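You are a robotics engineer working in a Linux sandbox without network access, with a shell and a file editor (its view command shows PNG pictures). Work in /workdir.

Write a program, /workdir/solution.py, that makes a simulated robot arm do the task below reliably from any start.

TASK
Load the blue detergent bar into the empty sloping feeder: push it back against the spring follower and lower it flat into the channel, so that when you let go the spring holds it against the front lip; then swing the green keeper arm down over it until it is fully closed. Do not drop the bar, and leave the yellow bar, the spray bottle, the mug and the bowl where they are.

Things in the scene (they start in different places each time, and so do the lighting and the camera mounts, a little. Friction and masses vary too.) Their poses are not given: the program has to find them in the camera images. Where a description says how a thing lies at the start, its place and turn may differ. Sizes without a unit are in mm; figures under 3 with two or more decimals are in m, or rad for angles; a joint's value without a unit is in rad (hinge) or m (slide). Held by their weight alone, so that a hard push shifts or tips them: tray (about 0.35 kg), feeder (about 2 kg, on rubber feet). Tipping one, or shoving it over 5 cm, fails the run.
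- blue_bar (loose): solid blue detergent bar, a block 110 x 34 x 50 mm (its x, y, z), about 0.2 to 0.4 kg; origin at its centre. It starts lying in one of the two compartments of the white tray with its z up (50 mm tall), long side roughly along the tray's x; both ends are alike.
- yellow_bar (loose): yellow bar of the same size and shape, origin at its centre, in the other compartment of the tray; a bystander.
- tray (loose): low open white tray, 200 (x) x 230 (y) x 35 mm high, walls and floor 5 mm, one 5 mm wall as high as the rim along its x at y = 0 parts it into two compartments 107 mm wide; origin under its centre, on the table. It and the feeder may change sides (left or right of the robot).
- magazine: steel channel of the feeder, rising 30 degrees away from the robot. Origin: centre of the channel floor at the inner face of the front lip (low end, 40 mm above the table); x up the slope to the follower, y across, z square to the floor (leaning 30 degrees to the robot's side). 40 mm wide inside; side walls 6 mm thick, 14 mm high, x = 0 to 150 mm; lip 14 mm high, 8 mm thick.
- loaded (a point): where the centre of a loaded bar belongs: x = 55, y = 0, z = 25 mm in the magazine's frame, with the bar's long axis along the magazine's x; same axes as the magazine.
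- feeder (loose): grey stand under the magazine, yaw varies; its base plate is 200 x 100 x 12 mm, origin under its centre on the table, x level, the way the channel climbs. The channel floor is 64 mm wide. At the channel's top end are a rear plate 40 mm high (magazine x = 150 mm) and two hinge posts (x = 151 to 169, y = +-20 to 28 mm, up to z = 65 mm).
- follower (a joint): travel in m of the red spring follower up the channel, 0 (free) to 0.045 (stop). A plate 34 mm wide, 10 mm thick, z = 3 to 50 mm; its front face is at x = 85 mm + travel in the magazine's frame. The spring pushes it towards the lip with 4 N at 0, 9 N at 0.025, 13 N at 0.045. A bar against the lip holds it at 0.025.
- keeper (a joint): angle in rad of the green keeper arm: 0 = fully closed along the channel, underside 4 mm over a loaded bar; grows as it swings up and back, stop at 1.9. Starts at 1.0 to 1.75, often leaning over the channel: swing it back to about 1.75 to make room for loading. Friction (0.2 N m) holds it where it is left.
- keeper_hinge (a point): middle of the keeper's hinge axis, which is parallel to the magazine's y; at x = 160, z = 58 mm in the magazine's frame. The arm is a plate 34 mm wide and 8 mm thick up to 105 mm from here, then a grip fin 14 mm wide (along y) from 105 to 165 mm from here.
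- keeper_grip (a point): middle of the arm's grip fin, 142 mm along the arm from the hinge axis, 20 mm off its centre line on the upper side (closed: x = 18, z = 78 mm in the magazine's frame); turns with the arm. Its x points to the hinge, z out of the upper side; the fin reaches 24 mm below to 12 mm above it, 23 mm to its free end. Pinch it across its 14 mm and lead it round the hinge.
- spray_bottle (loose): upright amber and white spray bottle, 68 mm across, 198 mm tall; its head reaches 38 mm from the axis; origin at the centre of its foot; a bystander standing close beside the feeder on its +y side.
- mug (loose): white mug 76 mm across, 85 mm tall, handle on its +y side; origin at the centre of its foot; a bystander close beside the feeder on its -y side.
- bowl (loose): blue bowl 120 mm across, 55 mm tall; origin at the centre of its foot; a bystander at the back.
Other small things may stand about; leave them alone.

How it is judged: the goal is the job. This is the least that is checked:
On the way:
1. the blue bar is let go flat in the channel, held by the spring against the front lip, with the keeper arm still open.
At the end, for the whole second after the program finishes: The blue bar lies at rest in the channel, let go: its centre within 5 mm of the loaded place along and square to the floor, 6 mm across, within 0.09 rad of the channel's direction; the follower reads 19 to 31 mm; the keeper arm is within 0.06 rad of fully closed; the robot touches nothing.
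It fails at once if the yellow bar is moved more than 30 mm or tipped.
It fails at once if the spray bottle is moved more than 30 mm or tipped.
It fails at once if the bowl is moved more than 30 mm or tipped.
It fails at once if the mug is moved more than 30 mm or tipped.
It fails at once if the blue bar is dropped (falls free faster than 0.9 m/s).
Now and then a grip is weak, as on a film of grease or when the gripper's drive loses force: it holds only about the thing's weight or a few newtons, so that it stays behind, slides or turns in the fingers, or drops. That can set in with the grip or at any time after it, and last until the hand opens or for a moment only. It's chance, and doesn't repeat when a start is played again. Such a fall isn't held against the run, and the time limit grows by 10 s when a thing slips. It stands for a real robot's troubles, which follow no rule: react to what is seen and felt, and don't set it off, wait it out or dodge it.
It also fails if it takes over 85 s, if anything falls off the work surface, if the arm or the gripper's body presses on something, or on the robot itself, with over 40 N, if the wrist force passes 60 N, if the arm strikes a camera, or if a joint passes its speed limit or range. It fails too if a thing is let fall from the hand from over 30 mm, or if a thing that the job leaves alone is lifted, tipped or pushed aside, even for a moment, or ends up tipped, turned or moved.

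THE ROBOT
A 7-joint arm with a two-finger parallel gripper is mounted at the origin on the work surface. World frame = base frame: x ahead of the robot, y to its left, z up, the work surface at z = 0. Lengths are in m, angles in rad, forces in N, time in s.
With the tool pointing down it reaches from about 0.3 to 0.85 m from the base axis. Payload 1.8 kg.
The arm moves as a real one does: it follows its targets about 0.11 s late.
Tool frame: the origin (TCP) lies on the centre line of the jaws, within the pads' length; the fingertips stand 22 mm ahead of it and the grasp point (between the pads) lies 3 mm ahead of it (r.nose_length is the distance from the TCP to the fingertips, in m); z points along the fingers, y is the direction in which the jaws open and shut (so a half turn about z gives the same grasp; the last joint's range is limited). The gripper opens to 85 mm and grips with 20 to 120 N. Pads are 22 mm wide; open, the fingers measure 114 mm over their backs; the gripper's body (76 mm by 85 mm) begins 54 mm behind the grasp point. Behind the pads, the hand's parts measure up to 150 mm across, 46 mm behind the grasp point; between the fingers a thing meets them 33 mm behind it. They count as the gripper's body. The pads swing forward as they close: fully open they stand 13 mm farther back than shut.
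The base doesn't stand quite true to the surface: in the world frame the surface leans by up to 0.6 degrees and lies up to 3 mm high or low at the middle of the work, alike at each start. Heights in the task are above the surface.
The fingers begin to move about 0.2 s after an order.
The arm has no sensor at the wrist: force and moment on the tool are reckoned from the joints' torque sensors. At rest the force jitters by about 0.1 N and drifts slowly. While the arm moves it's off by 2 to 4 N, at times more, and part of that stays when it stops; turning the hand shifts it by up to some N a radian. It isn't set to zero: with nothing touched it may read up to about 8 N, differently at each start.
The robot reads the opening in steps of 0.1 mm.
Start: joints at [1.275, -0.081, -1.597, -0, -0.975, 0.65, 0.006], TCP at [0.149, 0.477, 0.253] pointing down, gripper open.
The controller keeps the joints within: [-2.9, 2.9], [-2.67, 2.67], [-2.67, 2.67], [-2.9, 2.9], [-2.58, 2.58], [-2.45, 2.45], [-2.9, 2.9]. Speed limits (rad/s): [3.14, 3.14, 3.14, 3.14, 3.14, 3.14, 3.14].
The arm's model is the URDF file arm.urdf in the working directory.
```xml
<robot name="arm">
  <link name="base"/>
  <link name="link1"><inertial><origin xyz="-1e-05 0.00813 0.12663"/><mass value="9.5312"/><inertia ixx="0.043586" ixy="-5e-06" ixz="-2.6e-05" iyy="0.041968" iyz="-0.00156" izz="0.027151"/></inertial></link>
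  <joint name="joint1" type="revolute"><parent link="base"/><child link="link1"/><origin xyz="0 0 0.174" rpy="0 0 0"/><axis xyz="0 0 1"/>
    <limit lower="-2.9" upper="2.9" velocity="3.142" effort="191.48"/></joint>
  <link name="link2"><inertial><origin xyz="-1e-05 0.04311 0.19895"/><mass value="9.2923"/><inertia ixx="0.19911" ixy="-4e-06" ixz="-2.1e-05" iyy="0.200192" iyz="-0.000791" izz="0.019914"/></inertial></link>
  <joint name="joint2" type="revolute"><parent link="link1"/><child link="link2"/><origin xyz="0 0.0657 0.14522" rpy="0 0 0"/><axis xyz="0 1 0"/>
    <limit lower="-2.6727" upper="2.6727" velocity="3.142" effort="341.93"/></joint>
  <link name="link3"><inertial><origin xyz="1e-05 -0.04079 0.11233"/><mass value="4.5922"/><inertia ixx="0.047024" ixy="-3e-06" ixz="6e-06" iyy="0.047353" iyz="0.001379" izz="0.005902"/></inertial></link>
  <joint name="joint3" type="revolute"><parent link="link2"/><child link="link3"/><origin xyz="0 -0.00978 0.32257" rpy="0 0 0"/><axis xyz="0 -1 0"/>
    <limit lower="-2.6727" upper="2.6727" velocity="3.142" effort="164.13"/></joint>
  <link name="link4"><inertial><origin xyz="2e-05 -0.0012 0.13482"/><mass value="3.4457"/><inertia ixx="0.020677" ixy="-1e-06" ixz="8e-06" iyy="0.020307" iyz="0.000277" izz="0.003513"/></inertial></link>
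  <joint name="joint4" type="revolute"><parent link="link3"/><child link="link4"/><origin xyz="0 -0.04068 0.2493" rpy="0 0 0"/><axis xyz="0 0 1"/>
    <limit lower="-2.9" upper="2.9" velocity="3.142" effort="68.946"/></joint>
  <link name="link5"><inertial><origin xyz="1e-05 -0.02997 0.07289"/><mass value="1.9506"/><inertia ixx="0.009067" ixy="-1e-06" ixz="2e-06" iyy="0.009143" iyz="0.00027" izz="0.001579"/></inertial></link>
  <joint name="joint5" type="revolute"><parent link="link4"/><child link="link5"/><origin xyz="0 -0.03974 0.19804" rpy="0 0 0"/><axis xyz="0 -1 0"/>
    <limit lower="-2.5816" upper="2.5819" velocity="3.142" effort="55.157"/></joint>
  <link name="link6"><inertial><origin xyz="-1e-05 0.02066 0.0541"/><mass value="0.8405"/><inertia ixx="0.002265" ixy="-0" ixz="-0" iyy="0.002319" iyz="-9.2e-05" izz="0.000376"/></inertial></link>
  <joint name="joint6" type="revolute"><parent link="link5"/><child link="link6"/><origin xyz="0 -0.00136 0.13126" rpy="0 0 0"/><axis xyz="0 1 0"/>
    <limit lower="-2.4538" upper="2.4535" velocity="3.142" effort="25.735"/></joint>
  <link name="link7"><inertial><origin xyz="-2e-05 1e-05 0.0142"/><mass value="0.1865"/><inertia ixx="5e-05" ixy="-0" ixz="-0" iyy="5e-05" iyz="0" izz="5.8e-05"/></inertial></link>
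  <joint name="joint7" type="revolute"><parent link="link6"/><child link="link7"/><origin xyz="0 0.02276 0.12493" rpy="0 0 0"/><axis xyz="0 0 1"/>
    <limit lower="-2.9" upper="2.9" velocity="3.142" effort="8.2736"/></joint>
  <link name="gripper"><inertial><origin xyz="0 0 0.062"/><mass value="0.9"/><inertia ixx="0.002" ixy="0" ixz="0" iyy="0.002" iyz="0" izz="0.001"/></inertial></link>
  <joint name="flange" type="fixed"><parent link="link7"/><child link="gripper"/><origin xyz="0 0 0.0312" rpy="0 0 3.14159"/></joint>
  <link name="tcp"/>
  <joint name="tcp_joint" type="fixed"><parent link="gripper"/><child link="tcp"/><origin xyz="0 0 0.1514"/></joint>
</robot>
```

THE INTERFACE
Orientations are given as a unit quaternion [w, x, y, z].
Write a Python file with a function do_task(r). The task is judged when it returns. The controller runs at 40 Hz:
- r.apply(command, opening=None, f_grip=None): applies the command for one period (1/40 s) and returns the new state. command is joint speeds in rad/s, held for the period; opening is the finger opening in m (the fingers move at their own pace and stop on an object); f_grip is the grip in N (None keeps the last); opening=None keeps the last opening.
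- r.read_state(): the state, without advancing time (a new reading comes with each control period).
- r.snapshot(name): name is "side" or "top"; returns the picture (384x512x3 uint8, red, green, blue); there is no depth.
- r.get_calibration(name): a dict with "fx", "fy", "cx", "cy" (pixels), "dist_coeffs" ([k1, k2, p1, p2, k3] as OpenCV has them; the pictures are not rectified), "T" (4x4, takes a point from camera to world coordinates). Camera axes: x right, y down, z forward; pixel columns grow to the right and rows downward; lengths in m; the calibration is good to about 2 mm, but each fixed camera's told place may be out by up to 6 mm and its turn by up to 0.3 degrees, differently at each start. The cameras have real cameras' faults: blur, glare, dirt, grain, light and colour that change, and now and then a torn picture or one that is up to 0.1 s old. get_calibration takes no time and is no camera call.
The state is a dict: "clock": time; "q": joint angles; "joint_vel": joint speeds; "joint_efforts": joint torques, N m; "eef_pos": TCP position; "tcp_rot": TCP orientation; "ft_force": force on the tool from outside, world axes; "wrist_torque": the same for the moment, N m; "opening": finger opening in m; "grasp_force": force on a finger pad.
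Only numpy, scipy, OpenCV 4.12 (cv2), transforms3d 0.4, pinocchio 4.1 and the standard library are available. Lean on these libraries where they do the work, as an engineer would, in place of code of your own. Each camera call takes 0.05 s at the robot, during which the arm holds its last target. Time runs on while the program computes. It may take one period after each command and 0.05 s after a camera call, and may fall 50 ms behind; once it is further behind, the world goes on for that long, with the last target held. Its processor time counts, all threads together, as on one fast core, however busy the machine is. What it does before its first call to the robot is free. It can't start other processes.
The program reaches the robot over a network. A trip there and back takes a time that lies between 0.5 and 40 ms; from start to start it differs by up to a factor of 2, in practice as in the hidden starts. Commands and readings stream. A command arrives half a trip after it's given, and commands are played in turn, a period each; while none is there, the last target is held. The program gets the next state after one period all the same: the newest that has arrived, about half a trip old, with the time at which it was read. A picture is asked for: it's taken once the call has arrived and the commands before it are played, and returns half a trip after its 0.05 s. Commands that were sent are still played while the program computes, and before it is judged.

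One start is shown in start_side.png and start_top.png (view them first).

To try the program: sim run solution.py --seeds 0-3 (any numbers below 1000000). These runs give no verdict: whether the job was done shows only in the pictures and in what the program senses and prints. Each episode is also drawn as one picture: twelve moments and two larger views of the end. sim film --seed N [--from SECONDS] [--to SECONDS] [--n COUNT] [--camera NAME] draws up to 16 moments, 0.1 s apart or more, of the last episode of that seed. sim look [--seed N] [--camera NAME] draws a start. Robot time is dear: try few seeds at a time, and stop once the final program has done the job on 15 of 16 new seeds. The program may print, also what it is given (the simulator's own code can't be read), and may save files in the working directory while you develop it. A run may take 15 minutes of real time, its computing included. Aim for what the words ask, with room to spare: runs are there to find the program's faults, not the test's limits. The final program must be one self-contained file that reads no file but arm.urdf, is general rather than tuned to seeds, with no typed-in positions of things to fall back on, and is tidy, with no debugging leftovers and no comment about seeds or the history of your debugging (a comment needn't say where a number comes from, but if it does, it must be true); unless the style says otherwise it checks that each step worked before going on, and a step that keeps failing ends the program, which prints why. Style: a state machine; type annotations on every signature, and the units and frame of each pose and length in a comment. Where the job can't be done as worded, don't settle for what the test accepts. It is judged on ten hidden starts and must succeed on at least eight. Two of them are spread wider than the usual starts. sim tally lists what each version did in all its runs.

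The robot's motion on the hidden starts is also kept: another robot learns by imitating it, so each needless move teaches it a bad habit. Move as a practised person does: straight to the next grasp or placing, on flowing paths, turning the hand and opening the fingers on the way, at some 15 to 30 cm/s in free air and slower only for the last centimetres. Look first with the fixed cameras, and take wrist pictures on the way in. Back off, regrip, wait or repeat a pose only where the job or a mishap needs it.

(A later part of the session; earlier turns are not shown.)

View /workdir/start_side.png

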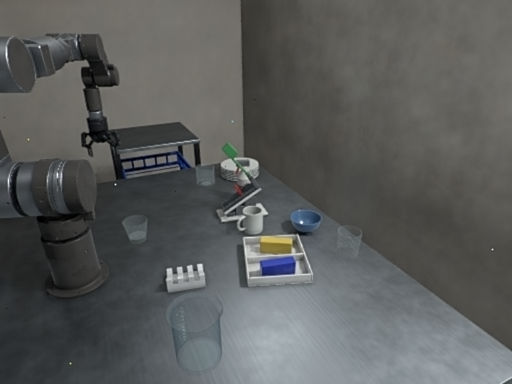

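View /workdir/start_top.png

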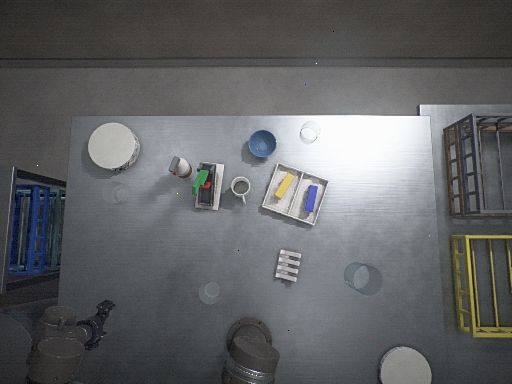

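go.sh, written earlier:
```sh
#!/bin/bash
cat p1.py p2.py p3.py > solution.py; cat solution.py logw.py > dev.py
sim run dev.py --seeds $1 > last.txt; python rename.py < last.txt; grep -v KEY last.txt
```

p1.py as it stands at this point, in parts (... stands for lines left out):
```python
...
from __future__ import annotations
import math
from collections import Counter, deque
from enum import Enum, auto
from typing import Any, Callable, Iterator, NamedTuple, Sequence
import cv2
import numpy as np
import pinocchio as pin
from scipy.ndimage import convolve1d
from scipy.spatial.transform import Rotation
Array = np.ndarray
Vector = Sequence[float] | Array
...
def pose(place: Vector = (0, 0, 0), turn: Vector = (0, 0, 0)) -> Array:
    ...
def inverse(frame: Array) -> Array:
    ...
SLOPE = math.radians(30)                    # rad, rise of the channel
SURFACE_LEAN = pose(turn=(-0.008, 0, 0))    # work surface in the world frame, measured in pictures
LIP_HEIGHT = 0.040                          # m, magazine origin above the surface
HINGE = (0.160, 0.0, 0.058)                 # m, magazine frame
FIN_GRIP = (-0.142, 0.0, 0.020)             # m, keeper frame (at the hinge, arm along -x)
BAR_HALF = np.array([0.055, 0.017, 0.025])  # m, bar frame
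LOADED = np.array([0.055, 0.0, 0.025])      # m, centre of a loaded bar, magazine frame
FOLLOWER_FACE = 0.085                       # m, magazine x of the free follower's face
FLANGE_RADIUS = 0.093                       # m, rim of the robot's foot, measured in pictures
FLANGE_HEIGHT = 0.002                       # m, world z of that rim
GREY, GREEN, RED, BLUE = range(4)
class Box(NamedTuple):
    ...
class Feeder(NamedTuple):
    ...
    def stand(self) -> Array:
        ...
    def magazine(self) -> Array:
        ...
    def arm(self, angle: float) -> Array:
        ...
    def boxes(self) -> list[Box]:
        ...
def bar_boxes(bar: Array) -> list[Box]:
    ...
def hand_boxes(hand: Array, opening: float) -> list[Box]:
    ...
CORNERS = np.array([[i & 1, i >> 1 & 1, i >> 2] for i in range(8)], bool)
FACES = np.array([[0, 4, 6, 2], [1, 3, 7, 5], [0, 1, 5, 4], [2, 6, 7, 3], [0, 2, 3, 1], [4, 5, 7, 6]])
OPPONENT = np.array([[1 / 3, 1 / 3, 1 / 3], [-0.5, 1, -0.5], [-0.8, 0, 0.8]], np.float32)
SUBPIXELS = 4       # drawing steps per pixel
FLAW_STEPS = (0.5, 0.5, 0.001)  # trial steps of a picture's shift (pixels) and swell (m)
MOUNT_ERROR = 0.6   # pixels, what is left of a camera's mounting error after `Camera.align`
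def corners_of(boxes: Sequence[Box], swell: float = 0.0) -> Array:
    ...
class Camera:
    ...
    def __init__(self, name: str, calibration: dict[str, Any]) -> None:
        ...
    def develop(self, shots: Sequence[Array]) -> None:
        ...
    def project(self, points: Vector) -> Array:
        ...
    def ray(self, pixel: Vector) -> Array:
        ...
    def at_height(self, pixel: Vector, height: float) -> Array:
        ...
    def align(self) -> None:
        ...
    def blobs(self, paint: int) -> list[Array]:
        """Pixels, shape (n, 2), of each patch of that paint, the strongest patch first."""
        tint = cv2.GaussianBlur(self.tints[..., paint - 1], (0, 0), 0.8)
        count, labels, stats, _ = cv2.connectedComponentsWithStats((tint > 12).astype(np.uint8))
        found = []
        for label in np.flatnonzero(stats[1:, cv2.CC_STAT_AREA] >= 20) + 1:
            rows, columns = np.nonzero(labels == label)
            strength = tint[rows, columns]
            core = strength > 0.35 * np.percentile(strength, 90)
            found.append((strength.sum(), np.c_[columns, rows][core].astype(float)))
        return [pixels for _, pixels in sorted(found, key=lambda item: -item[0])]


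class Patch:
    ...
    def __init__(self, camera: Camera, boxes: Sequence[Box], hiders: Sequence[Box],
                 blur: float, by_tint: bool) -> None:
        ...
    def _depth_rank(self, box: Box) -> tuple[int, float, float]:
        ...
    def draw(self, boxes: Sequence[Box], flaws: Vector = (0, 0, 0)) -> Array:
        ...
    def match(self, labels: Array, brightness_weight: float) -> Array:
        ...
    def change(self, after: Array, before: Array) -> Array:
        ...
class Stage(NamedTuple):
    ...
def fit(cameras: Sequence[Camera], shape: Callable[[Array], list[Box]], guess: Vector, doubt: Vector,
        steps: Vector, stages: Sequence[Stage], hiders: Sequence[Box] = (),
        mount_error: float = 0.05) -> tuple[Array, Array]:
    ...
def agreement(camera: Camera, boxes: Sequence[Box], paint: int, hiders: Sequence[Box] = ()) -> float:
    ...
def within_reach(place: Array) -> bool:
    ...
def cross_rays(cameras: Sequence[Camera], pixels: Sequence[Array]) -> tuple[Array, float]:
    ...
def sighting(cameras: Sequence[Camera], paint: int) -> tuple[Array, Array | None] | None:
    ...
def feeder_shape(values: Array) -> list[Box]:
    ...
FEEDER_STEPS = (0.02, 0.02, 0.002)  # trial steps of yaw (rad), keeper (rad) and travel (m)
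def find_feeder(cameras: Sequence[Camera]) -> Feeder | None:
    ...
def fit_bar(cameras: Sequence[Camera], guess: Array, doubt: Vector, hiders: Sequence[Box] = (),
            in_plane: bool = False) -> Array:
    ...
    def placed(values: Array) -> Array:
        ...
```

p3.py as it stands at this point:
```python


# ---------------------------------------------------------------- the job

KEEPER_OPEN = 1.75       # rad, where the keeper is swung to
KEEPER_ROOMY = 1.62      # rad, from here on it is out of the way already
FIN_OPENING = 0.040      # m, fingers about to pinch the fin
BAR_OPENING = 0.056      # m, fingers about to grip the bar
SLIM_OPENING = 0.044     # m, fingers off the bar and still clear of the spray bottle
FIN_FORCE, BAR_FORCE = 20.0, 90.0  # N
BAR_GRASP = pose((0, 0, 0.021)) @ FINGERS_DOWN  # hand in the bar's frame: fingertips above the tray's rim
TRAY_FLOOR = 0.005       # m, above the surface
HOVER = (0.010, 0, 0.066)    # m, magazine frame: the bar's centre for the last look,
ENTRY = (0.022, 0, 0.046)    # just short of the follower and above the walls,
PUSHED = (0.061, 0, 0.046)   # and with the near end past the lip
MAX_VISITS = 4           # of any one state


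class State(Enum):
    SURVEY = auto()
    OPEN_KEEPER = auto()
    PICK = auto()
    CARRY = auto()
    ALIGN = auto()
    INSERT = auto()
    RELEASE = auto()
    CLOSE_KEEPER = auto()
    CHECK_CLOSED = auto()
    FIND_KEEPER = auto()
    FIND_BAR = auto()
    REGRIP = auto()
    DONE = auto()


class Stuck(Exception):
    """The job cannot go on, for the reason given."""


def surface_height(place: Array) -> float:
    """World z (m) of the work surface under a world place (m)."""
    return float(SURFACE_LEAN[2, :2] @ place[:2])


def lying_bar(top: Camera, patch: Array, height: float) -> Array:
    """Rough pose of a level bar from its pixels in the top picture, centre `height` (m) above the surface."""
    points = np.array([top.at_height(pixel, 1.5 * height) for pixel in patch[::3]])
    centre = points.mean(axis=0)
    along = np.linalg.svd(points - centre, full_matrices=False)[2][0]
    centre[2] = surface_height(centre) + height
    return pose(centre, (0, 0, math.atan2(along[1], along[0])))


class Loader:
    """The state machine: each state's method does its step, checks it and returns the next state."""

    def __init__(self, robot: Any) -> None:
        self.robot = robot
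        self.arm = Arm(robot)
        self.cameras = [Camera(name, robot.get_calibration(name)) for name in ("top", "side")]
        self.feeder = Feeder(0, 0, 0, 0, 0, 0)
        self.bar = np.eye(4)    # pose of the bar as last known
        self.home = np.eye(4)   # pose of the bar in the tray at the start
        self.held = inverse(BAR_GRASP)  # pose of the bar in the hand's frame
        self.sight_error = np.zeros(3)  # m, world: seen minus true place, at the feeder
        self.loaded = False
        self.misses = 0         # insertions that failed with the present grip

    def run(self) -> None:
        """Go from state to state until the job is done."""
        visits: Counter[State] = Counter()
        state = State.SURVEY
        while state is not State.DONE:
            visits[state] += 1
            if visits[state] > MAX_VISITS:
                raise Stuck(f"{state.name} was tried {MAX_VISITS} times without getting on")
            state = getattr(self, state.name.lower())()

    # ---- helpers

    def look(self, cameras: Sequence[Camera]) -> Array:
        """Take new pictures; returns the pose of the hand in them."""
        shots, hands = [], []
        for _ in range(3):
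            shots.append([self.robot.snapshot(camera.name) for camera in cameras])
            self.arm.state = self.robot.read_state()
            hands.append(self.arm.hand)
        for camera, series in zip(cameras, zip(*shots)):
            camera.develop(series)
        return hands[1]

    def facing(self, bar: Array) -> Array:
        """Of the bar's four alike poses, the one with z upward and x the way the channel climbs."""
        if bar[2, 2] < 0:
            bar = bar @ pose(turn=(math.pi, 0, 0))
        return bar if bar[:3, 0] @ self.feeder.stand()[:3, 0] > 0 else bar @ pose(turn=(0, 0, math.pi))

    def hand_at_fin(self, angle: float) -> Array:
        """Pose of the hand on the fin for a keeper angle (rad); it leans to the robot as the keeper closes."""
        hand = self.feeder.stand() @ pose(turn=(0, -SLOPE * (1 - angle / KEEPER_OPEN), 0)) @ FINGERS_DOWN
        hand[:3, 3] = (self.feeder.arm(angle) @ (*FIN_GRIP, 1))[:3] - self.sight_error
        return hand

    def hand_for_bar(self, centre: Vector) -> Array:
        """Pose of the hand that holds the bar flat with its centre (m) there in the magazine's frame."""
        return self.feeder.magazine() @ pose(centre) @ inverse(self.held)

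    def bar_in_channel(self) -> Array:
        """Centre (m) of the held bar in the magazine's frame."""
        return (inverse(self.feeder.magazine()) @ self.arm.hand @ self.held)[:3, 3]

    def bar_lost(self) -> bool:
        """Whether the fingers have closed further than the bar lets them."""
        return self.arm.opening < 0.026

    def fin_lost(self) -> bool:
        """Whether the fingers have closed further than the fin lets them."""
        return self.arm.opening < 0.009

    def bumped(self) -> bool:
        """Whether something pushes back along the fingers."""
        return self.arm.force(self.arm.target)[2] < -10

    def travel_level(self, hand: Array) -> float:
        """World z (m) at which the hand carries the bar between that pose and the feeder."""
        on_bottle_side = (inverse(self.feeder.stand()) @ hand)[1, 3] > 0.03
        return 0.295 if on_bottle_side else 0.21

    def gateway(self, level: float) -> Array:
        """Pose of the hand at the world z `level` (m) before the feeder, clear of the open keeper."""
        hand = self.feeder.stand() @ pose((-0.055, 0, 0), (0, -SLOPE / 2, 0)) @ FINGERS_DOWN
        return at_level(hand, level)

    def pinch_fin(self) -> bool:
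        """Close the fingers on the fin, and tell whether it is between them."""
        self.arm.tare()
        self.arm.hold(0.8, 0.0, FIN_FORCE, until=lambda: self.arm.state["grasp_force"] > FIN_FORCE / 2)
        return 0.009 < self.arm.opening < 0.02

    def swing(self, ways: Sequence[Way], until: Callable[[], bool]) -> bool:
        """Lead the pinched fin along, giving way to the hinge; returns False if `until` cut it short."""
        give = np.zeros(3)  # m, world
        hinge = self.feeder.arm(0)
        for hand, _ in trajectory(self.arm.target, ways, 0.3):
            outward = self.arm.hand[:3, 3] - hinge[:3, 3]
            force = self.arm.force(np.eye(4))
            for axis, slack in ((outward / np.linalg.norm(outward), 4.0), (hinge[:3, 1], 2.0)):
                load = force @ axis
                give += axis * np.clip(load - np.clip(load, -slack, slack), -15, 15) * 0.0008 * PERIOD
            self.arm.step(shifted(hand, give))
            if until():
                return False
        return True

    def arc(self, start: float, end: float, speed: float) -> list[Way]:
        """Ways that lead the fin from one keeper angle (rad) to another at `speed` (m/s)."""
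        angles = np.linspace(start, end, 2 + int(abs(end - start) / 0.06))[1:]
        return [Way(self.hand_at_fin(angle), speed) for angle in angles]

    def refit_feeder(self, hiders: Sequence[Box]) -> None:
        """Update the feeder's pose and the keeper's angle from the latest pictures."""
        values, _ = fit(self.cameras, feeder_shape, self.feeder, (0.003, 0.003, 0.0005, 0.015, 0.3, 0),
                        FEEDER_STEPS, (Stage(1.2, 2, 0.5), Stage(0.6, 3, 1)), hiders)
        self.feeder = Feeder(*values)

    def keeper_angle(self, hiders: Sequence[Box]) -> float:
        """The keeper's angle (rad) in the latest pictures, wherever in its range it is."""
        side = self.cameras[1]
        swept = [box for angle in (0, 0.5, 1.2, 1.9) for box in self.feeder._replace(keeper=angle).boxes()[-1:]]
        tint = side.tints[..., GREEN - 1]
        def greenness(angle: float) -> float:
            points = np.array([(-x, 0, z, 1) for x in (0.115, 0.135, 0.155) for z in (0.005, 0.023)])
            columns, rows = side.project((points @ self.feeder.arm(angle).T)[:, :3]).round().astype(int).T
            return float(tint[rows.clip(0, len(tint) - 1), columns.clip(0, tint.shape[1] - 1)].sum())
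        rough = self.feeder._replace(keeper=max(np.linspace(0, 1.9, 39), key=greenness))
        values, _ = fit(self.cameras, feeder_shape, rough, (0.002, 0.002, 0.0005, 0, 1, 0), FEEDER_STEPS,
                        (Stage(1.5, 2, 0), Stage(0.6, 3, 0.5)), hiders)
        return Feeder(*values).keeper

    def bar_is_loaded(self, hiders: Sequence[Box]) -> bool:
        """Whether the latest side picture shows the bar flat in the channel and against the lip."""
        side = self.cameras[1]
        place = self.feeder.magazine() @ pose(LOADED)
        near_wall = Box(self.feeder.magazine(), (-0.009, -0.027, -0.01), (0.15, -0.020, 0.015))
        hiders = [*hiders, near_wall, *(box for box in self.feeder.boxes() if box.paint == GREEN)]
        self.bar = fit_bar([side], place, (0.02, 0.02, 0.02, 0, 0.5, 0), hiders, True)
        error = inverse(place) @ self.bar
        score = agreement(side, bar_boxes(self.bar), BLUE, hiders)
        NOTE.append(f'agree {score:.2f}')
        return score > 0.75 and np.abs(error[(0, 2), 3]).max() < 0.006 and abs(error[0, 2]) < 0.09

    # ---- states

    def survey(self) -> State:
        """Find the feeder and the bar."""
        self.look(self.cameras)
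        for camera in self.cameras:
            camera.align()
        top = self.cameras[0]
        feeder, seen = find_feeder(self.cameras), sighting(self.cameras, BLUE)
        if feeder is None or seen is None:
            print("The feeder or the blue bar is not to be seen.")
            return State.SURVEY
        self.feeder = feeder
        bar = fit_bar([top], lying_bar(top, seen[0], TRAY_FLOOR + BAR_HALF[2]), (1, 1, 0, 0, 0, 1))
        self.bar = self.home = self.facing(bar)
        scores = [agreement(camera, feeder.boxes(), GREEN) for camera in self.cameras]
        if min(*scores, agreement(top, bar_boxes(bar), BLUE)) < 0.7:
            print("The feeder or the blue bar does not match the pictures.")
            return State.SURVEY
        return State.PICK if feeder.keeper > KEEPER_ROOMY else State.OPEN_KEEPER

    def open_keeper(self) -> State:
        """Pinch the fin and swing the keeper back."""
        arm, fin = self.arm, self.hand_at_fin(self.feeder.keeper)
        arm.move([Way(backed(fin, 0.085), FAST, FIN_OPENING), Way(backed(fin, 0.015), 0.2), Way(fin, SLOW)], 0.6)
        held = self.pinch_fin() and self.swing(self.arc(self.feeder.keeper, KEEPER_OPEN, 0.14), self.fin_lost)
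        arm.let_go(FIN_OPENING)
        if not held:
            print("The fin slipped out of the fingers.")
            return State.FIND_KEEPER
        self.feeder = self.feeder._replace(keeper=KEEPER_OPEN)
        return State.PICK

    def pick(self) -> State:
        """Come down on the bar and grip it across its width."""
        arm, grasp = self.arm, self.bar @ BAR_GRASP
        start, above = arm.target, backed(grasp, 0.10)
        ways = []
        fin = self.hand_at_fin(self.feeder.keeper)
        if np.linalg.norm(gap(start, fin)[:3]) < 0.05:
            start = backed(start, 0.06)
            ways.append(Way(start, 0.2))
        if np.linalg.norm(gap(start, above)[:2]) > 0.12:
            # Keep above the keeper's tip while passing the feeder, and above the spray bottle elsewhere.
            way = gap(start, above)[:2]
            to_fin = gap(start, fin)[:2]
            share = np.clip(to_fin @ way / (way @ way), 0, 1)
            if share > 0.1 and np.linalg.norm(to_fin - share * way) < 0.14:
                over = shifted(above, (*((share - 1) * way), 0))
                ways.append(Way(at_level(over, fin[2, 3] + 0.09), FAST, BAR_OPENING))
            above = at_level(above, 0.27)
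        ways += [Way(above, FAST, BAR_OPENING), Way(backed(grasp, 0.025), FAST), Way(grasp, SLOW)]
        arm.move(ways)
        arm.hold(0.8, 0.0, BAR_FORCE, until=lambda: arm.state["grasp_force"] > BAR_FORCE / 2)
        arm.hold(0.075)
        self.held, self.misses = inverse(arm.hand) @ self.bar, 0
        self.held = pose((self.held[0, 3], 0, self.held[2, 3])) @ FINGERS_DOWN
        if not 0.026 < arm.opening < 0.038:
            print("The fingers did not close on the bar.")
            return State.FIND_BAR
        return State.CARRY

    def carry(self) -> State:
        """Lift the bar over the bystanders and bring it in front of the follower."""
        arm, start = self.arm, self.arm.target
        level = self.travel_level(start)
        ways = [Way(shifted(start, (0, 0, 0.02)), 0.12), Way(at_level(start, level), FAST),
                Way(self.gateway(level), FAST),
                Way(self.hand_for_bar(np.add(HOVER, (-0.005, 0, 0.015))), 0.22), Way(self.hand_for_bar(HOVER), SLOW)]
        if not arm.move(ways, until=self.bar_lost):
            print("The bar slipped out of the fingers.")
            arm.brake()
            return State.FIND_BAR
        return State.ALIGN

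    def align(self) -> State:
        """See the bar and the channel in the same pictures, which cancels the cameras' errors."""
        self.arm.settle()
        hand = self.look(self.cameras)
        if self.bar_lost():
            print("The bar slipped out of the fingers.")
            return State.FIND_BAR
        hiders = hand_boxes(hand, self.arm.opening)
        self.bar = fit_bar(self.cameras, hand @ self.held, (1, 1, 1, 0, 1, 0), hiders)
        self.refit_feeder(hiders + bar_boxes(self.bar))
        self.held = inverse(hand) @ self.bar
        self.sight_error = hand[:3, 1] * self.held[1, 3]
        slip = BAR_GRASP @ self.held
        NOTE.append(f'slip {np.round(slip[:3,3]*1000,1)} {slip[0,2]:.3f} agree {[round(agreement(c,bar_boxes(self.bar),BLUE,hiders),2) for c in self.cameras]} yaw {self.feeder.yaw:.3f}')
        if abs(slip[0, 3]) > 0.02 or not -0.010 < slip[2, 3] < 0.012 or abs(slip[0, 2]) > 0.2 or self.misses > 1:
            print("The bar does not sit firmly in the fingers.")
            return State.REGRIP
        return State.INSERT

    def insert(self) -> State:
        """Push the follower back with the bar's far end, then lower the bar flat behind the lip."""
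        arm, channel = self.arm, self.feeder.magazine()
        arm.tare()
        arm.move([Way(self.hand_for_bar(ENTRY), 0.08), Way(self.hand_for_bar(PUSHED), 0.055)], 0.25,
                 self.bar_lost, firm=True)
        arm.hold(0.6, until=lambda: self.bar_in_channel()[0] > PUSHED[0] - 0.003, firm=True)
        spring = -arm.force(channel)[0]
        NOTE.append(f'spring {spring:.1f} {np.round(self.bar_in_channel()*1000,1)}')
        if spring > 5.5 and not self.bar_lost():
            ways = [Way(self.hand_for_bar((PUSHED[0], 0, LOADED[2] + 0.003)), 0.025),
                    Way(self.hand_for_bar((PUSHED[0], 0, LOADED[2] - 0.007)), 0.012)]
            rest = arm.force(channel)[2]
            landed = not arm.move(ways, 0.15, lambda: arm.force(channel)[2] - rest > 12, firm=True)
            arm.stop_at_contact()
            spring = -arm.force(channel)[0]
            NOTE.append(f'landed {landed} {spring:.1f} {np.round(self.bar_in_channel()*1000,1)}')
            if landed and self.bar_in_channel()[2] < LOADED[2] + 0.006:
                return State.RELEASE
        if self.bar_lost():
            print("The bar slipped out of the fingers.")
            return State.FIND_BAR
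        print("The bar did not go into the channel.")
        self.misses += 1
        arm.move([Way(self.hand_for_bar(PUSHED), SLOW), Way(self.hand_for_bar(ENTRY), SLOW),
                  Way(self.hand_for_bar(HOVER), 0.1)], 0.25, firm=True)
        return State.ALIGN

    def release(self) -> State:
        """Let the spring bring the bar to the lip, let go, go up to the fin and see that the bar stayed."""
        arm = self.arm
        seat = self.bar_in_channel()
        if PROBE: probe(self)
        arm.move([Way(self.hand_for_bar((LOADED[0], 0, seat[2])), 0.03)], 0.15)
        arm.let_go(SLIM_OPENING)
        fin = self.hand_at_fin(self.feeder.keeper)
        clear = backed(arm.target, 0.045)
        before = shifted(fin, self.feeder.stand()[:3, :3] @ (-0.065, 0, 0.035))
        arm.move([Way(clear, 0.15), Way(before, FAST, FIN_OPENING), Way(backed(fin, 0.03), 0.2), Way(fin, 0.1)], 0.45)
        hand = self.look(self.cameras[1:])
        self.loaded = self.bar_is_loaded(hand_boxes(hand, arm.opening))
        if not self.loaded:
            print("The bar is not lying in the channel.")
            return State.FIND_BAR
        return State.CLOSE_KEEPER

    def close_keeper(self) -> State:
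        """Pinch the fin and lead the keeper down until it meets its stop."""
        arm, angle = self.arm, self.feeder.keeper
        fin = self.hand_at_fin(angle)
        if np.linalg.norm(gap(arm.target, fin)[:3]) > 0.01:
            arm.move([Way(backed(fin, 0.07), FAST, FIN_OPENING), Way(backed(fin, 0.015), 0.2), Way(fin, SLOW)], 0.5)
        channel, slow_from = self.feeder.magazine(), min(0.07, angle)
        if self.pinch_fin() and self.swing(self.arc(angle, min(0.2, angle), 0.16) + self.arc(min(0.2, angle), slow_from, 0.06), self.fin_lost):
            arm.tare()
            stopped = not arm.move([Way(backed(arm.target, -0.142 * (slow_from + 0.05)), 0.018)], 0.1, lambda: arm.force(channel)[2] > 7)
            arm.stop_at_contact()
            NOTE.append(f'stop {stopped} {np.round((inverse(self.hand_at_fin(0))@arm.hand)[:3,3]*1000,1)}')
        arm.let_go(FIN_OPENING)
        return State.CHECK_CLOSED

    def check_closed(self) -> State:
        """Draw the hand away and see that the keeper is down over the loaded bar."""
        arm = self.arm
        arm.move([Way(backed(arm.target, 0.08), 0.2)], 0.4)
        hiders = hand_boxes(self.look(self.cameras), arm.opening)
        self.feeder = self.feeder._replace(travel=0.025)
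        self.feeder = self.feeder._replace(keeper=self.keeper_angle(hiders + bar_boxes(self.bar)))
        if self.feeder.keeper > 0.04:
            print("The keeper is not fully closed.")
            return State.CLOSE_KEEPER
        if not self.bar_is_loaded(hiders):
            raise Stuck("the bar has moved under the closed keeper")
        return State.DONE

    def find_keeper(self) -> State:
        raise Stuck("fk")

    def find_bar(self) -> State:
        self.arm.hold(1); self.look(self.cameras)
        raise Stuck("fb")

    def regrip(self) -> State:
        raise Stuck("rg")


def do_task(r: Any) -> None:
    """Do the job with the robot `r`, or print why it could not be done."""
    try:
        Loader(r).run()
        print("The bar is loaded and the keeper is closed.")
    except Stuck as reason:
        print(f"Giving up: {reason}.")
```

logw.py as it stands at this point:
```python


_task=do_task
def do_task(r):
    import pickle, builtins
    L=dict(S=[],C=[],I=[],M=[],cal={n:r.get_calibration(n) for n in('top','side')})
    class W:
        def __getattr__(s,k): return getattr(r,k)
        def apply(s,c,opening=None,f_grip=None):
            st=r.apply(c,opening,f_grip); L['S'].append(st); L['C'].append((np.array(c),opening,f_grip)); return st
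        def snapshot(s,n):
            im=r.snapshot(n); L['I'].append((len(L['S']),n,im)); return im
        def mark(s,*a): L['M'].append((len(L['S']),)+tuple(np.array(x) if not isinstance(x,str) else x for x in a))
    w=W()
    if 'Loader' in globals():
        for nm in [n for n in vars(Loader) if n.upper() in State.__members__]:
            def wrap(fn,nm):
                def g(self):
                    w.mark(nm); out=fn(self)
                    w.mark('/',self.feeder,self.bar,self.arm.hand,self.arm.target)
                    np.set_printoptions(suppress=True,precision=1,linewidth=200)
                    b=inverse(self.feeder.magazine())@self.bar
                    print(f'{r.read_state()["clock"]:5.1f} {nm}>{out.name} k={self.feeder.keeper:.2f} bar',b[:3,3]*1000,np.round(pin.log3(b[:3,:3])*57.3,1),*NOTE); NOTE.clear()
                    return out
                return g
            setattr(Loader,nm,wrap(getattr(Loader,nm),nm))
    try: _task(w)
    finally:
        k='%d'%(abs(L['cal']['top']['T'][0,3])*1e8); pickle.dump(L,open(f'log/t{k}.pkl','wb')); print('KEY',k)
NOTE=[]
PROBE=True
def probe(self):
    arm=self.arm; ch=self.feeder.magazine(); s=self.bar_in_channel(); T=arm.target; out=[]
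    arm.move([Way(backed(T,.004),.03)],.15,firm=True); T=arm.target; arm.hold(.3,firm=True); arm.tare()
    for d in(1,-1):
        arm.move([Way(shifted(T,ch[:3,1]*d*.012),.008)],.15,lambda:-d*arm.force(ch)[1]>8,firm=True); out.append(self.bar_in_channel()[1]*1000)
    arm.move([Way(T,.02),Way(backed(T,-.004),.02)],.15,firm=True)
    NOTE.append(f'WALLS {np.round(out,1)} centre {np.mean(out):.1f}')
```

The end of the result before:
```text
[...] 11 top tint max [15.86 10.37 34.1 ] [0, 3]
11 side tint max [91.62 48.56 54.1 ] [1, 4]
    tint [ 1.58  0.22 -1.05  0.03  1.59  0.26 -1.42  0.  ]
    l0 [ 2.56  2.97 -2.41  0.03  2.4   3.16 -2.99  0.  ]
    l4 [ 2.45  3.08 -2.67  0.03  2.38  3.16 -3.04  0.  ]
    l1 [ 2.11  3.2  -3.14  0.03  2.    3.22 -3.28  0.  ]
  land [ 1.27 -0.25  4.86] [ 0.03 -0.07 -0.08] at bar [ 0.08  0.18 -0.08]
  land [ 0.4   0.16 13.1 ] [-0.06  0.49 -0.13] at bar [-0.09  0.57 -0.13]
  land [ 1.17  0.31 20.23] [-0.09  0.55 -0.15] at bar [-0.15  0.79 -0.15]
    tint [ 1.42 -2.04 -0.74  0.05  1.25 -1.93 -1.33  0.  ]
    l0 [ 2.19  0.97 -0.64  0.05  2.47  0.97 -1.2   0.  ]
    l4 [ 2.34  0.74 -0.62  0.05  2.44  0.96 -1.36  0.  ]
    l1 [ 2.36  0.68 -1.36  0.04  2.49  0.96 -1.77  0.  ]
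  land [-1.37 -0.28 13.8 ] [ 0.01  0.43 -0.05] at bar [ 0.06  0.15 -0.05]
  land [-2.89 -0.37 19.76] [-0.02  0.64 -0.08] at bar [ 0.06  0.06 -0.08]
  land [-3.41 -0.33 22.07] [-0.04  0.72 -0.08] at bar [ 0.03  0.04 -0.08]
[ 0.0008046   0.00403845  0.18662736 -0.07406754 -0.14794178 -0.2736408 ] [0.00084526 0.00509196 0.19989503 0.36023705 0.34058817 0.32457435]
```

```bash
cd /workdir; python - <<'E'
s=open('p1.py').read()
s=s.replace("(tint > 12)","(tint > 6)")
open('p1.py','w').write(s)
s=open('p3.py').read()
def sub(a,b,new):
    global s
    i=s.index(a); j=s.index(b,i); s=s[:i]+new+s[j:]
s=s.replace("FIN_FORCE, BAR_FORCE = 20.0, 90.0","FIN_FORCE, BAR_FORCE = 20.0, 110.0")
s=s.replace("(0.022, 0, 0.046)","(0.022, 0, 0.047)").replace("(0.061, 0, 0.046)","(0.062, 0, 0.047)")
s=s.replace("MAX_VISITS","SIDE_STEPS = (0, 0.003, -0.003, 0.006, -0.006)  # m, magazine y: where the channel is felt for\nMAX_VISITS",1)
sub("    def swing(","    def refit_feeder",'''    def swing(self, legs: Sequence[tuple[float, float]]) -> bool:
        """Lead the pinched fin round the hinge through (angle in rad, speed in m/s) legs, giving way to
        the hinge; tells whether the fin stayed in the fingers."""
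        arm, angle = self.arm, self.feeder.keeper
        hinge = shifted(self.feeder.arm(angle), -self.sight_error)
        pinch = inverse(hinge) @ arm.target[:, 3]
        ways = []
        for end, speed in legs:
            for between in np.linspace(angle, end, 2 + int(abs(end - angle) / 0.06))[1:]:
                hand = self.hand_at_fin(between)
                hand[:, 3] = hinge @ pose(turn=(0, between - self.feeder.keeper, 0)) @ pinch
                ways.append(Way(hand, speed))
            angle = end
        give = np.zeros(3)  # m, world
        for hand, _ in trajectory(arm.target, ways, 0.3):
            outward = arm.hand[:3, 3] - hinge[:3, 3]
            # direction, force (N) that is let pass, and speed (m/s) of giving way per newton above it
            for axis, slack, ease in ((outward / np.linalg.norm(outward), 4, 0.0008), (hinge[:3, 1], 1.5, 0.003)):
                load = arm.force(np.eye(4)) @ axis
                give += axis * np.clip(load - np.clip(load, -slack, slack), -15, 15) * ease * PERIOD
            arm.step(shifted(hand, give))
            if self.fin_lost():
                arm.brake()
                return False
        return True

    def lower_bar(self, along: float, across: float) -> float | None:
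        """Lower the bar at magazine x and y (m); returns its centre's z (m) on contact, or None without any."""
        arm, channel = self.arm, self.feeder.magazine()
        rest = arm.force(channel)[2]

        def touched() -> bool:
            nonlocal rest
            if self.bar_in_channel()[2] > ON_WALL + 0.004:  # only the follower's friction acts up here
                rest = arm.force(channel)[2]
            return arm.force(channel)[2] - rest > 7 or self.bar_lost()

        heights = ((ON_WALL - 0.003, 0.02), (LOADED[2] + 0.004, 0.035), (LOADED[2] - 0.007, 0.015))
        if arm.move([Way(self.hand_for_bar((along, across, z)), speed) for z, speed in heights], 0.15, touched, True):
            return None
        arm.stop_at_contact()
        return float(self.bar_in_channel()[2])

''')
sub("    def refit_feeder","    def bar_is_loaded",'''    def refit_feeder(self, cameras: Sequence[Camera], hiders: Sequence[Box]) -> None:
        """Update the feeder's pose and the keeper's angle from the latest pictures."""
        doubt = (0.003, 0.003, 0.0005, 0.015, 0.3, 0) if len(cameras) > 1 else (0.002, 0.0005, 0.0002, 0.002, 0.3, 0)
        values, _ = fit(cameras, feeder_shape, self.feeder, doubt, FEEDER_STEPS,
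                        (Stage(1.2, 2, 0.5), Stage(0.6, 3, 1)), hiders)
        self.feeder = Feeder(*values)

    def spot_keeper(self) -> None:
        """Take as the keeper's angle the one at which the side picture is greenest under the fin."""
        side = self.cameras[1]
        fin = np.array([(-x, 0, z, 1) for x in (0.11, 0.135, 0.16) for z in (0, 0.014, 0.028)])  # m, keeper frame

        def greenness(angle: float) -> float:
            pixels = side.project((fin @ self.feeder.arm(angle).T)[:, :3])[None].astype(np.float32)
            return float(cv2.remap(side.tints, pixels, None, cv2.INTER_LINEAR)[..., GREEN - 1].sum())

        self.feeder = self.feeder._replace(keeper=max(np.linspace(0, 1.9, 64), key=greenness))

''')
s=s.replace("self.refit_feeder(hiders + bar_boxes(self.bar))","self.refit_feeder(self.cameras, hiders + bar_boxes(self.bar))")
s=s.replace("self.swing(self.arc(self.feeder.keeper, KEEPER_OPEN, 0.14), self.fin_lost)","self.swing([(KEEPER_OPEN + 0.05, 0.14)])")
s=s.replace("MAX_VISITS","ON_WALL = LOADED[2] + 0.014  # m, magazine z of the bar's centre when it stands on a wall or the lip\nMAX_VISITS",1)
s=s.replace('''        self.bar = fit_bar(self.cameras, hand @ self.held, (1, 1, 1, 0, 1, 0), hiders)
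''','''        expected = hand @ self.held
        self.bar = fit_bar(self.cameras, expected, (1, 1, 1, 0, 1, 0), hiders)
        if abs((inverse(expected) @ self.bar)[0, 2]) < 0.06:  # too little to tell from no turn at all
            self.bar = fit_bar(self.cameras, shifted(expected, gap(expected, self.bar)[:3]), (1, 1, 1, 0, 0, 0), hiders)
''')
sub("        if spring > 5.5","        if self.bar_lost():\n            print(\"The bar slipped out of the fingers.\")\n            return State.FIND_BAR\n        print(\"The bar did not go",'''        along = PUSHED[0]
        for across in np.multiply(SIDE_STEPS, 1 if self.held[1, 3] < 0 else -1) if spring > 5.5 else ():
            if across:
                along = PUSHED[0] + 0.003
                clear = ON_WALL + 0.006
                arm.move([Way(self.hand_for_bar((*self.bar_in_channel()[:2], clear)), 0.04),
                          Way(self.hand_for_bar((along, across, clear)), 0.03)], 0.15, firm=True)
            height = self.lower_bar(along, across)
            NOTE.append(f'landed {height is not None} {-arm.force(channel)[0]:.1f} {np.round(self.bar_in_channel()*1000,1)}')
            if height is None or self.bar_lost():
                break
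            if height < LOADED[2] + 0.006:
                return State.RELEASE
''')
s=s.replace("        if PROBE: probe(self)\n","").replace("        arm.tare()\n        arm.move([Way(self.hand_for_bar(ENTRY)","        if PROBE: probe(self)\n        arm.tare()\n        arm.move([Way(self.hand_for_bar(ENTRY)")
s=s.replace("(LOADED[0], 0, seat[2])","(LOADED[0], *seat[1:])")
s=s.replace('''        self.loaded = self.bar_is_loaded(hand_boxes(hand, arm.opening))
        if not self.loaded:
''','''        hiders = hand_boxes(hand, arm.opening)
        self.feeder = self.feeder._replace(travel=0.025)
        self.refit_feeder(self.cameras[1:], hiders + bar_boxes(self.feeder.magazine() @ pose(LOADED)))
        if not self.bar_is_loaded(hiders):
            self.feeder = self.feeder._replace(travel=0)
''').replace("        self.loaded = False\n","")
s=s.replace("min(0.07, angle)","min(0.09, angle)").replace("self.swing(self.arc(angle, min(0.2, angle), 0.16) + self.arc(min(0.2, angle), slow_from, 0.06), self.fin_lost)","self.swing([(min(0.2, angle), 0.16), (slow_from, 0.06)])")
sub("        hiders = hand_boxes(self.look(self.cameras), arm.opening)","        if self.feeder.keeper > 0.04",'''        hiders = hand_boxes(self.look(self.cameras), arm.opening)
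        self.spot_keeper()
        self.refit_feeder(self.cameras[1:], hiders)
''')
sub("    def find_keeper","def do_task",'''    def find_keeper(self) -> State:
        """Draw the hand away and see where the keeper was left."""
        arm = self.arm
        arm.move([Way(backed(arm.target, 0.085), 0.2)], 0.4)
        hiders = hand_boxes(self.look(self.cameras[1:]), arm.opening)
        self.spot_keeper()
        self.refit_feeder(self.cameras[1:], hiders)
        return State.PICK if self.feeder.keeper > KEEPER_ROOMY else State.OPEN_KEEPER

    def find_bar(self) -> State:
        """Draw the empty hand out of the top camera's view and see how the bar lies now."""
        arm = self.arm
        if arm.opening > 0.026:
            arm.let_go(arm.opening + 0.01)
        clear = backed(arm.target, 0.06)
        level = max(clear[2, 3], 0.28)
        bearing = math.atan2(clear[1, 3], clear[0, 3])
        for side_step in (0, -math.copysign(0.7, bearing)):
            view = pose(turn=(0, 0, bearing + side_step)) @ pose((0.33, 0, level), (0, -0.25, 0)) @ FINGERS_DOWN
            ways = [] if side_step else [Way(clear, 0.2), Way(at_level(clear, level), FAST)]
            arm.move([*ways, Way(view, FAST, BAR_OPENING)])
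            bar = locate_bar(self.cameras, self.feeder, self.home, hand_boxes(self.look(self.cameras), arm.opening))
            if bar is not None:
                break
        else:
            raise Stuck("the blue bar is not to be seen")
        self.bar = self.facing(bar)
        if self.bar[2, 2] < 0.7:
            raise Stuck("the blue bar has fallen over")
        return State.PICK

    def regrip(self) -> State:
        """Set the bar down where it came from, to grip it anew."""
        arm, down = self.arm, self.home @ inverse(self.held)
        level = self.travel_level(down)
        ways = [Way(self.gateway(level), FAST), Way(at_level(down, level), FAST), Way(shifted(down, (0, 0, 0.02)), 0.2)]
        if not arm.move(ways, until=self.bar_lost):
            print("The bar slipped out of the fingers.")
            arm.brake()
            return State.FIND_BAR
        arm.tare()
        arm.move([Way(shifted(down, (0, 0, -0.003)), 0.03)], 0.2, self.bumped)
        arm.stop_at_contact()
        return State.FIND_BAR


''')
s=s.replace("class Loader:",'''def locate_bar(cameras: Sequence[Camera], feeder: Feeder, home: Array, hiders: Sequence[Box]) -> Array | None:
    """Pose of a bar that may have fallen anywhere and onto any face; `home` is its first pose, in the tray."""
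    seen = sighting(cameras, BLUE)
    if seen is None:
        return None
    top, (patch, place) = cameras[0], seen
    in_tray = np.linalg.norm(gap(lying_bar(top, patch, 0.03), home)[:2]) < 0.06
    used = [top] if in_tray or place is None else cameras  # the tray's wall hides half of it from the side
    options = []
    for upward, turn in ((2, (0, 0, 0)), (1, (math.pi / 2, 0, 0)), (0, (0, math.pi / 2, 0))):
        guess = lying_bar(top, patch, BAR_HALF[upward] + TRAY_FLOOR * in_tray) @ pose(turn=turn)
        options.append((fit_bar(used, guess, (1, 1, 0.003, *np.eye(3)[upward]), hiders), 0.0))
        if len(used) > 1 and upward:  # leaning on something
            guess[:3, 3] = place
            options.append((fit_bar(used, guess, np.ones(6), hiders), 0.015))
    scores = [np.mean([agreement(camera, bar_boxes(bar), BLUE, hiders) for camera in used]) - handicap
              for bar, handicap in options]
    NOTE.append(f'locate {np.round(scores,3).tolist()}')
    return options[np.argmax(scores)][0] if max(scores) > 0.85 else None


class Loader:''').replace("cameras: Sequence[Camera], feeder: Feeder, home","cameras: Sequence[Camera], home").replace("self.cameras, self.feeder, self.home","self.cameras, self.home")
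open('p3.py','w').write(s)
s=open('logw.py').read(); s=s[:s.index("def probe")]+'''def probe(self):
    arm=self.arm; ch=self.feeder.magazine(); out=[]
    at=lambda z,y=0: ch@pose((.066,y,z),(0,.21,0))@pose((-.055,0,.025))@inverse(self.held)
    edge=lambda:(inverse(ch)@arm.hand@self.held@[.055,0,-.025,1])[:3]*1000
    arm.move([Way(at(.022),.08)],.2); arm.settle(); arm.tare()
    if arm.move([Way(at(.006),.02)],.15,lambda:arm.force(ch)[2]>5):
        arm.hold(.2); arm.tare()
        for d in(1,-1):
            arm.move([Way(at(.006,d*.014),.008)],.1,lambda:-d*arm.force(ch)[1]>2.5); out.append(edge()[1]); out.append((arm.hand@[0,0,0,1])[1]*0)
        NOTE.append(f'WALLS {np.round(out[::2],1)} centre {np.mean(out[::2]):.1f}')
    else: arm.stop_at_contact(); NOTE.append(f'WALLHIT {edge()}')
    arm.move([Way(at(.006),.02),Way(at(.025),.05),Way(self.hand_for_bar(HOVER),.08)],.15); arm.settle()
'''
open('logw.py','w').write(s)
E
./go.sh 1,2,5,11,0,3
```

```text
seed 1: ran (31.83 s, 0.84 s of it while the program computed)
  peaks (forces smoothed over 0.04 s; joint_speed as a share of its limit): {'wrist_N': 26.61, 'joint_speed': 0.43}
  printed:
      0.8 survey>OPEN_KEEPER k=1.12 bar [ -47.6 -309.4   16. ] [ -2.9  29.8 -12.6]
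      5.5 open_keeper>PICK k=1.75 bar [ -47.6 -309.4   16. ] [ -2.9  29.8 -12.6]
      9.3 pick>CARRY k=1.75 bar [ -47.6 -309.4   16. ] [ -2.9  29.8 -12.6]
     12.4 carry>ALIGN k=1.75 bar [ -47.6 -309.4   16. ] [ -2.9  29.8 -12.6]
     13.3 align>INSERT k=1.73 bar [12.9  0.8 68.2] [0. 0. 0.] slip [2.6 0.3 0.6] 0.000 agree [0.95, 0.97] yaw 0.307
     21.9 insert>RELEASE k=1.73 bar [12.9  0.8 68.2] [0. 0. 0.] WALLS [ 1.9 -4. ] centre -1.0 spring 11.2 [59.1 -0.5 46.6] landed True 13.1 [61.5  0.7 28.6]
     25.1 release>CLOSE_KEEPER k=1.73 bar [55.7 -0.  24.6] [-0.   0.2 -0. ] agree 0.96
     29.1 close_keeper>CHECK_CLOSED k=1.73 bar [55.7 -0.  24.6] [-0.   0.2 -0. ] stop True [-1.7  1.   5.4]
    Giving up: the bar has moved under the closed keeper.
seed 2: ran (41.26 s, 1.25 s of it while the program computed)
  peaks (forces smoothed over 0.04 s; joint_speed as a share of its limit): {'wrist_N': 31.29, 'joint_speed': 0.4}
  printed:
      1.0 survey>OPEN_KEEPER k=1.09 bar [-29.4 633.9   3.9] [ 5.8 29.7 19.9]
      6.8 open_keeper>PICK k=1.75 bar [-29.4 633.9   3.9] [ 5.8 29.7 19.9]
     11.7 pick>CARRY k=1.75 bar [-29.4 633.9   3.9] [ 5.8 29.7 19.9]
     16.6 carry>ALIGN k=1.75 bar [-29.4 633.9   3.9] [ 5.8 29.7 19.9]
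     17.4 align>INSERT k=1.72 bar [10.3  1.8 66.4] [-0.2  0.  -0.3] slip [-0.2  1.4 -0.3] 0.000 agree [0.99, 0.92] yaw -0.275
     26.9 insert>RELEASE k=1.72 bar [10.3  1.8 66.4] [-0.2  0.  -0.3] WALLS [ 4.1 -1.8] centre 1.2 spring 12.2 [59.   0.5 46.6] landed True 12.5 [62.  -0.  22.9]
     30.1 release>CLOSE_KEEPER k=1.68 bar [55.6  0.  23.8] [-0.  -1.8 -0. ] agree 0.96
     34.1 close_keeper>CHECK_CLOSED k=1.68 bar [55.6  0.  23.8] [-0.  -1.8 -0. ] stop False [-2.8 -0.3  4.2]
    The keeper is not fully closed.
     35.5 check_closed>CLOSE_KEEPER k=0.05 bar [55.2  0.3 24.1] [-0.  -1.8 -0. ]
     38.5 close_keeper>CHECK_CLOSED k=0.05 bar [55.2  0.3 24.1] [-0.  -1.8 -0. ] stop True [-0.4 -0.7  2.7]
    Giving up: the bar has moved under the closed keeper.
seed 5: ran (30.85 s, 0.84 s of it while the program computed)
  peaks (forces smoothed over 0.04 s; joint_speed as a share of its limit): {'wrist_N': 24.58, 'joint_speed': 0.34}
  printed:
      0.9 survey>PICK k=1.66 bar [ 214.9 -575.1 -137.3] [ -4.3  29.9 -17.6]
      6.2 pick>CARRY k=1.66 bar [ 214.9 -575.1 -137.3] [ -4.3  29.9 -17.6]
     10.6 carry>ALIGN k=1.66 bar [ 214.9 -575.1 -137.3] [ -4.3  29.9 -17.6]
     11.4 align>INSERT k=1.66 bar [18.7 -4.2 68.4] [ 0.2 -0.   0.3] slip [ 7.5 -3.3  1.7] 0.000 agree [0.9, 0.97] yaw -0.151
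     20.9 insert>RELEASE k=1.66 bar [18.7 -4.2 68.4] [ 0.2 -0.   0.3] WALLS [ 1.8 -4.2] centre -1.2 spring 8.1 [60.7  0.6 47.1] landed True 11.5 [63.5  1.9 27.3]
     24.1 release>CLOSE_KEEPER k=1.64 bar [54.8 -0.  27.2] [-0.  -0.2 -0. ] agree 0.96
     28.1 close_keeper>CHECK_CLOSED k=1.64 bar [54.8 -0.  27.2] [-0.  -0.2 -0. ] stop False [-2.3  0.9  1.8]
    Giving up: the bar has moved under the closed keeper.
seed 11: ran (29.62 s, 1.12 s of it while the program computed)
  peaks (forces smoothed over 0.04 s; joint_speed as a share of its limit): {'wrist_N': 29.5, 'joint_speed': 0.39}
  printed:
      1.0 survey>PICK k=1.66 bar [-168.4  634.8   83.9] [ 7.7 29.4 26.9]
      4.2 pick>CARRY k=1.66 bar [-168.4  634.8   83.9] [ 7.7 29.4 26.9]
      9.2 carry>ALIGN k=1.66 bar [-168.4  634.8   83.9] [ 7.7 29.4 26.9]
     10.1 align>INSERT k=1.65 bar [ 9.   2.1 64.6] [0.2 0.  0.4] slip [-1.2  3.  -2.4] 0.000 agree [0.93, 0.98] yaw -0.325
     19.6 insert>RELEASE k=1.65 bar [ 9.   2.1 64.6] [0.2 0.  0.4] WALLS [ 4.5 -1.6] centre 1.4 spring 9.9 [59.8  0.  47. ] landed True 12.1 [61.6  0.1 25.4]
     22.8 release>CLOSE_KEEPER k=1.63 bar [53.6 -0.  25.8] [ 0.  -0.4  0. ] agree 0.95
     26.8 close_keeper>CHECK_CLOSED k=1.63 bar [53.6 -0.  25.8] [ 0.  -0.4  0. ] stop False [-1.1 -2.1  0.9]
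    Giving up: the bar has moved under the closed keeper.
seed 0: ran (33.72 s, 0.96 s of it while the program computed)
  peaks (forces smoothed over 0.04 s; joint_speed as a share of its limit): {'wrist_N': 26.44, 'joint_speed': 0.42}
  printed:
      0.9 survey>OPEN_KEEPER k=1.53 bar [  6.2 366.6 -14.8] [ 4.2 29.9 14.1]
      6.2 open_keeper>PICK k=1.75 bar [  6.2 366.6 -14.8] [ 4.2 29.9 14.1]
     10.1 pick>CARRY k=1.75 bar [  6.2 366.6 -14.8] [ 4.2 29.9 14.1]
     14.1 carry>ALIGN k=1.75 bar [  6.2 366.6 -14.8] [ 4.2 29.9 14.1]
     14.9 align>INSERT k=1.75 bar [10.3 -1.5 67.5] [-0.1  0.  -0.2] slip [ 0.  -1.8  0.3] 0.000 agree [0.98, 0.98] yaw -0.340
     23.7 insert>RELEASE k=1.75 bar [10.3 -1.5 67.5] [-0.1  0.  -0.2] WALLS [ 2.7 -3. ] centre -0.2 spring 11.0 [59.1 -0.6 46.6] landed True 12.8 [61.3  0.7 28.8]
     26.9 release>CLOSE_KEEPER k=1.74 bar [55.2  0.  27. ] [-0.   0.2 -0. ] agree 0.97
     31.0 close_keeper>CHECK_CLOSED k=1.74 bar [55.2  0.  27. ] [-0.   0.2 -0. ] stop True [-0.2  0.1  3.2]
    Giving up: the bar has moved under the closed keeper.
seed 3: ran (39.05 s, 0.89 s of it while the program computed)
  peaks (forces smoothed over 0.04 s; joint_speed as a share of its limit): {'wrist_N': 26.95, 'joint_speed': 0.39}
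  printed:
      0.8 survey>OPEN_KEEPER k=1.02 bar [  19.6 -478.4  -22. ] [ -3.2  29.9 -13.6]
      5.3 open_keeper>PICK k=1.75 bar [  19.6 -478.4  -22. ] [ -3.2  29.9 -13.6]
      9.6 pick>CARRY k=1.75 bar [  19.6 -478.4  -22. ] [ -3.2  29.9 -13.6]
     13.3 carry>ALIGN k=1.75 bar [  19.6 -478.4  -22. ] [ -3.2  29.9 -13.6]
     14.1 align>INSERT k=1.74 bar [12.5 -0.4 72.1] [-0.  0. -0.] slip [ 2.1 -0.5  5.5] -0.000 agree [0.98, 0.98] yaw 0.063
     24.7 insert>RELEASE k=1.74 bar [12.5 -0.4 72.1] [-0.  0. -0.] WALLS [ 0.9 -5.2] centre -2.2 spring 9.7 [59.8 -0.4 46.8] landed True 11.8 [61.2 -0.3 31.7] landed True 13.2 [63.3 -4.2 30. ]
     28.0 release>CLOSE_KEEPER k=1.72 bar [56.3  0.  23.3] [-0.  -1.8 -0. ] agree 0.98
     32.0 close_keeper>CHECK_CLOSED k=1.72 bar [56.3  0.  23.3] [-0.  -1.8 -0. ] stop False [-1.9  2.1  6.2]
    The keeper is not fully closed.
     33.4 check_closed>CLOSE_KEEPER k=0.06 bar [54.1  0.4 24.6] [-0.  -1.8 -0. ]
     36.3 close_keeper>CHECK_CLOSED k=0.06 bar [54.1  0.4 24.6] [-0.  -1.8 -0. ] stop True [ 0.6  1.7 -2.1]
    Giving up: the bar has moved under the closed keeper.
seed 0 drawn, picture: /workdir/pics/film_39_0.png
seed 1 drawn, picture: /workdir/pics/film_39_1.png
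seed 2 drawn, picture: /workdir/pics/film_39_2.png
seed 3 drawn, picture: /workdir/pics/film_39_3.png
seed 5 drawn, picture: /workdir/pics/film_39_5.png
seed 11 drawn, picture: /workdir/pics/film_39_11.png
6 run
```

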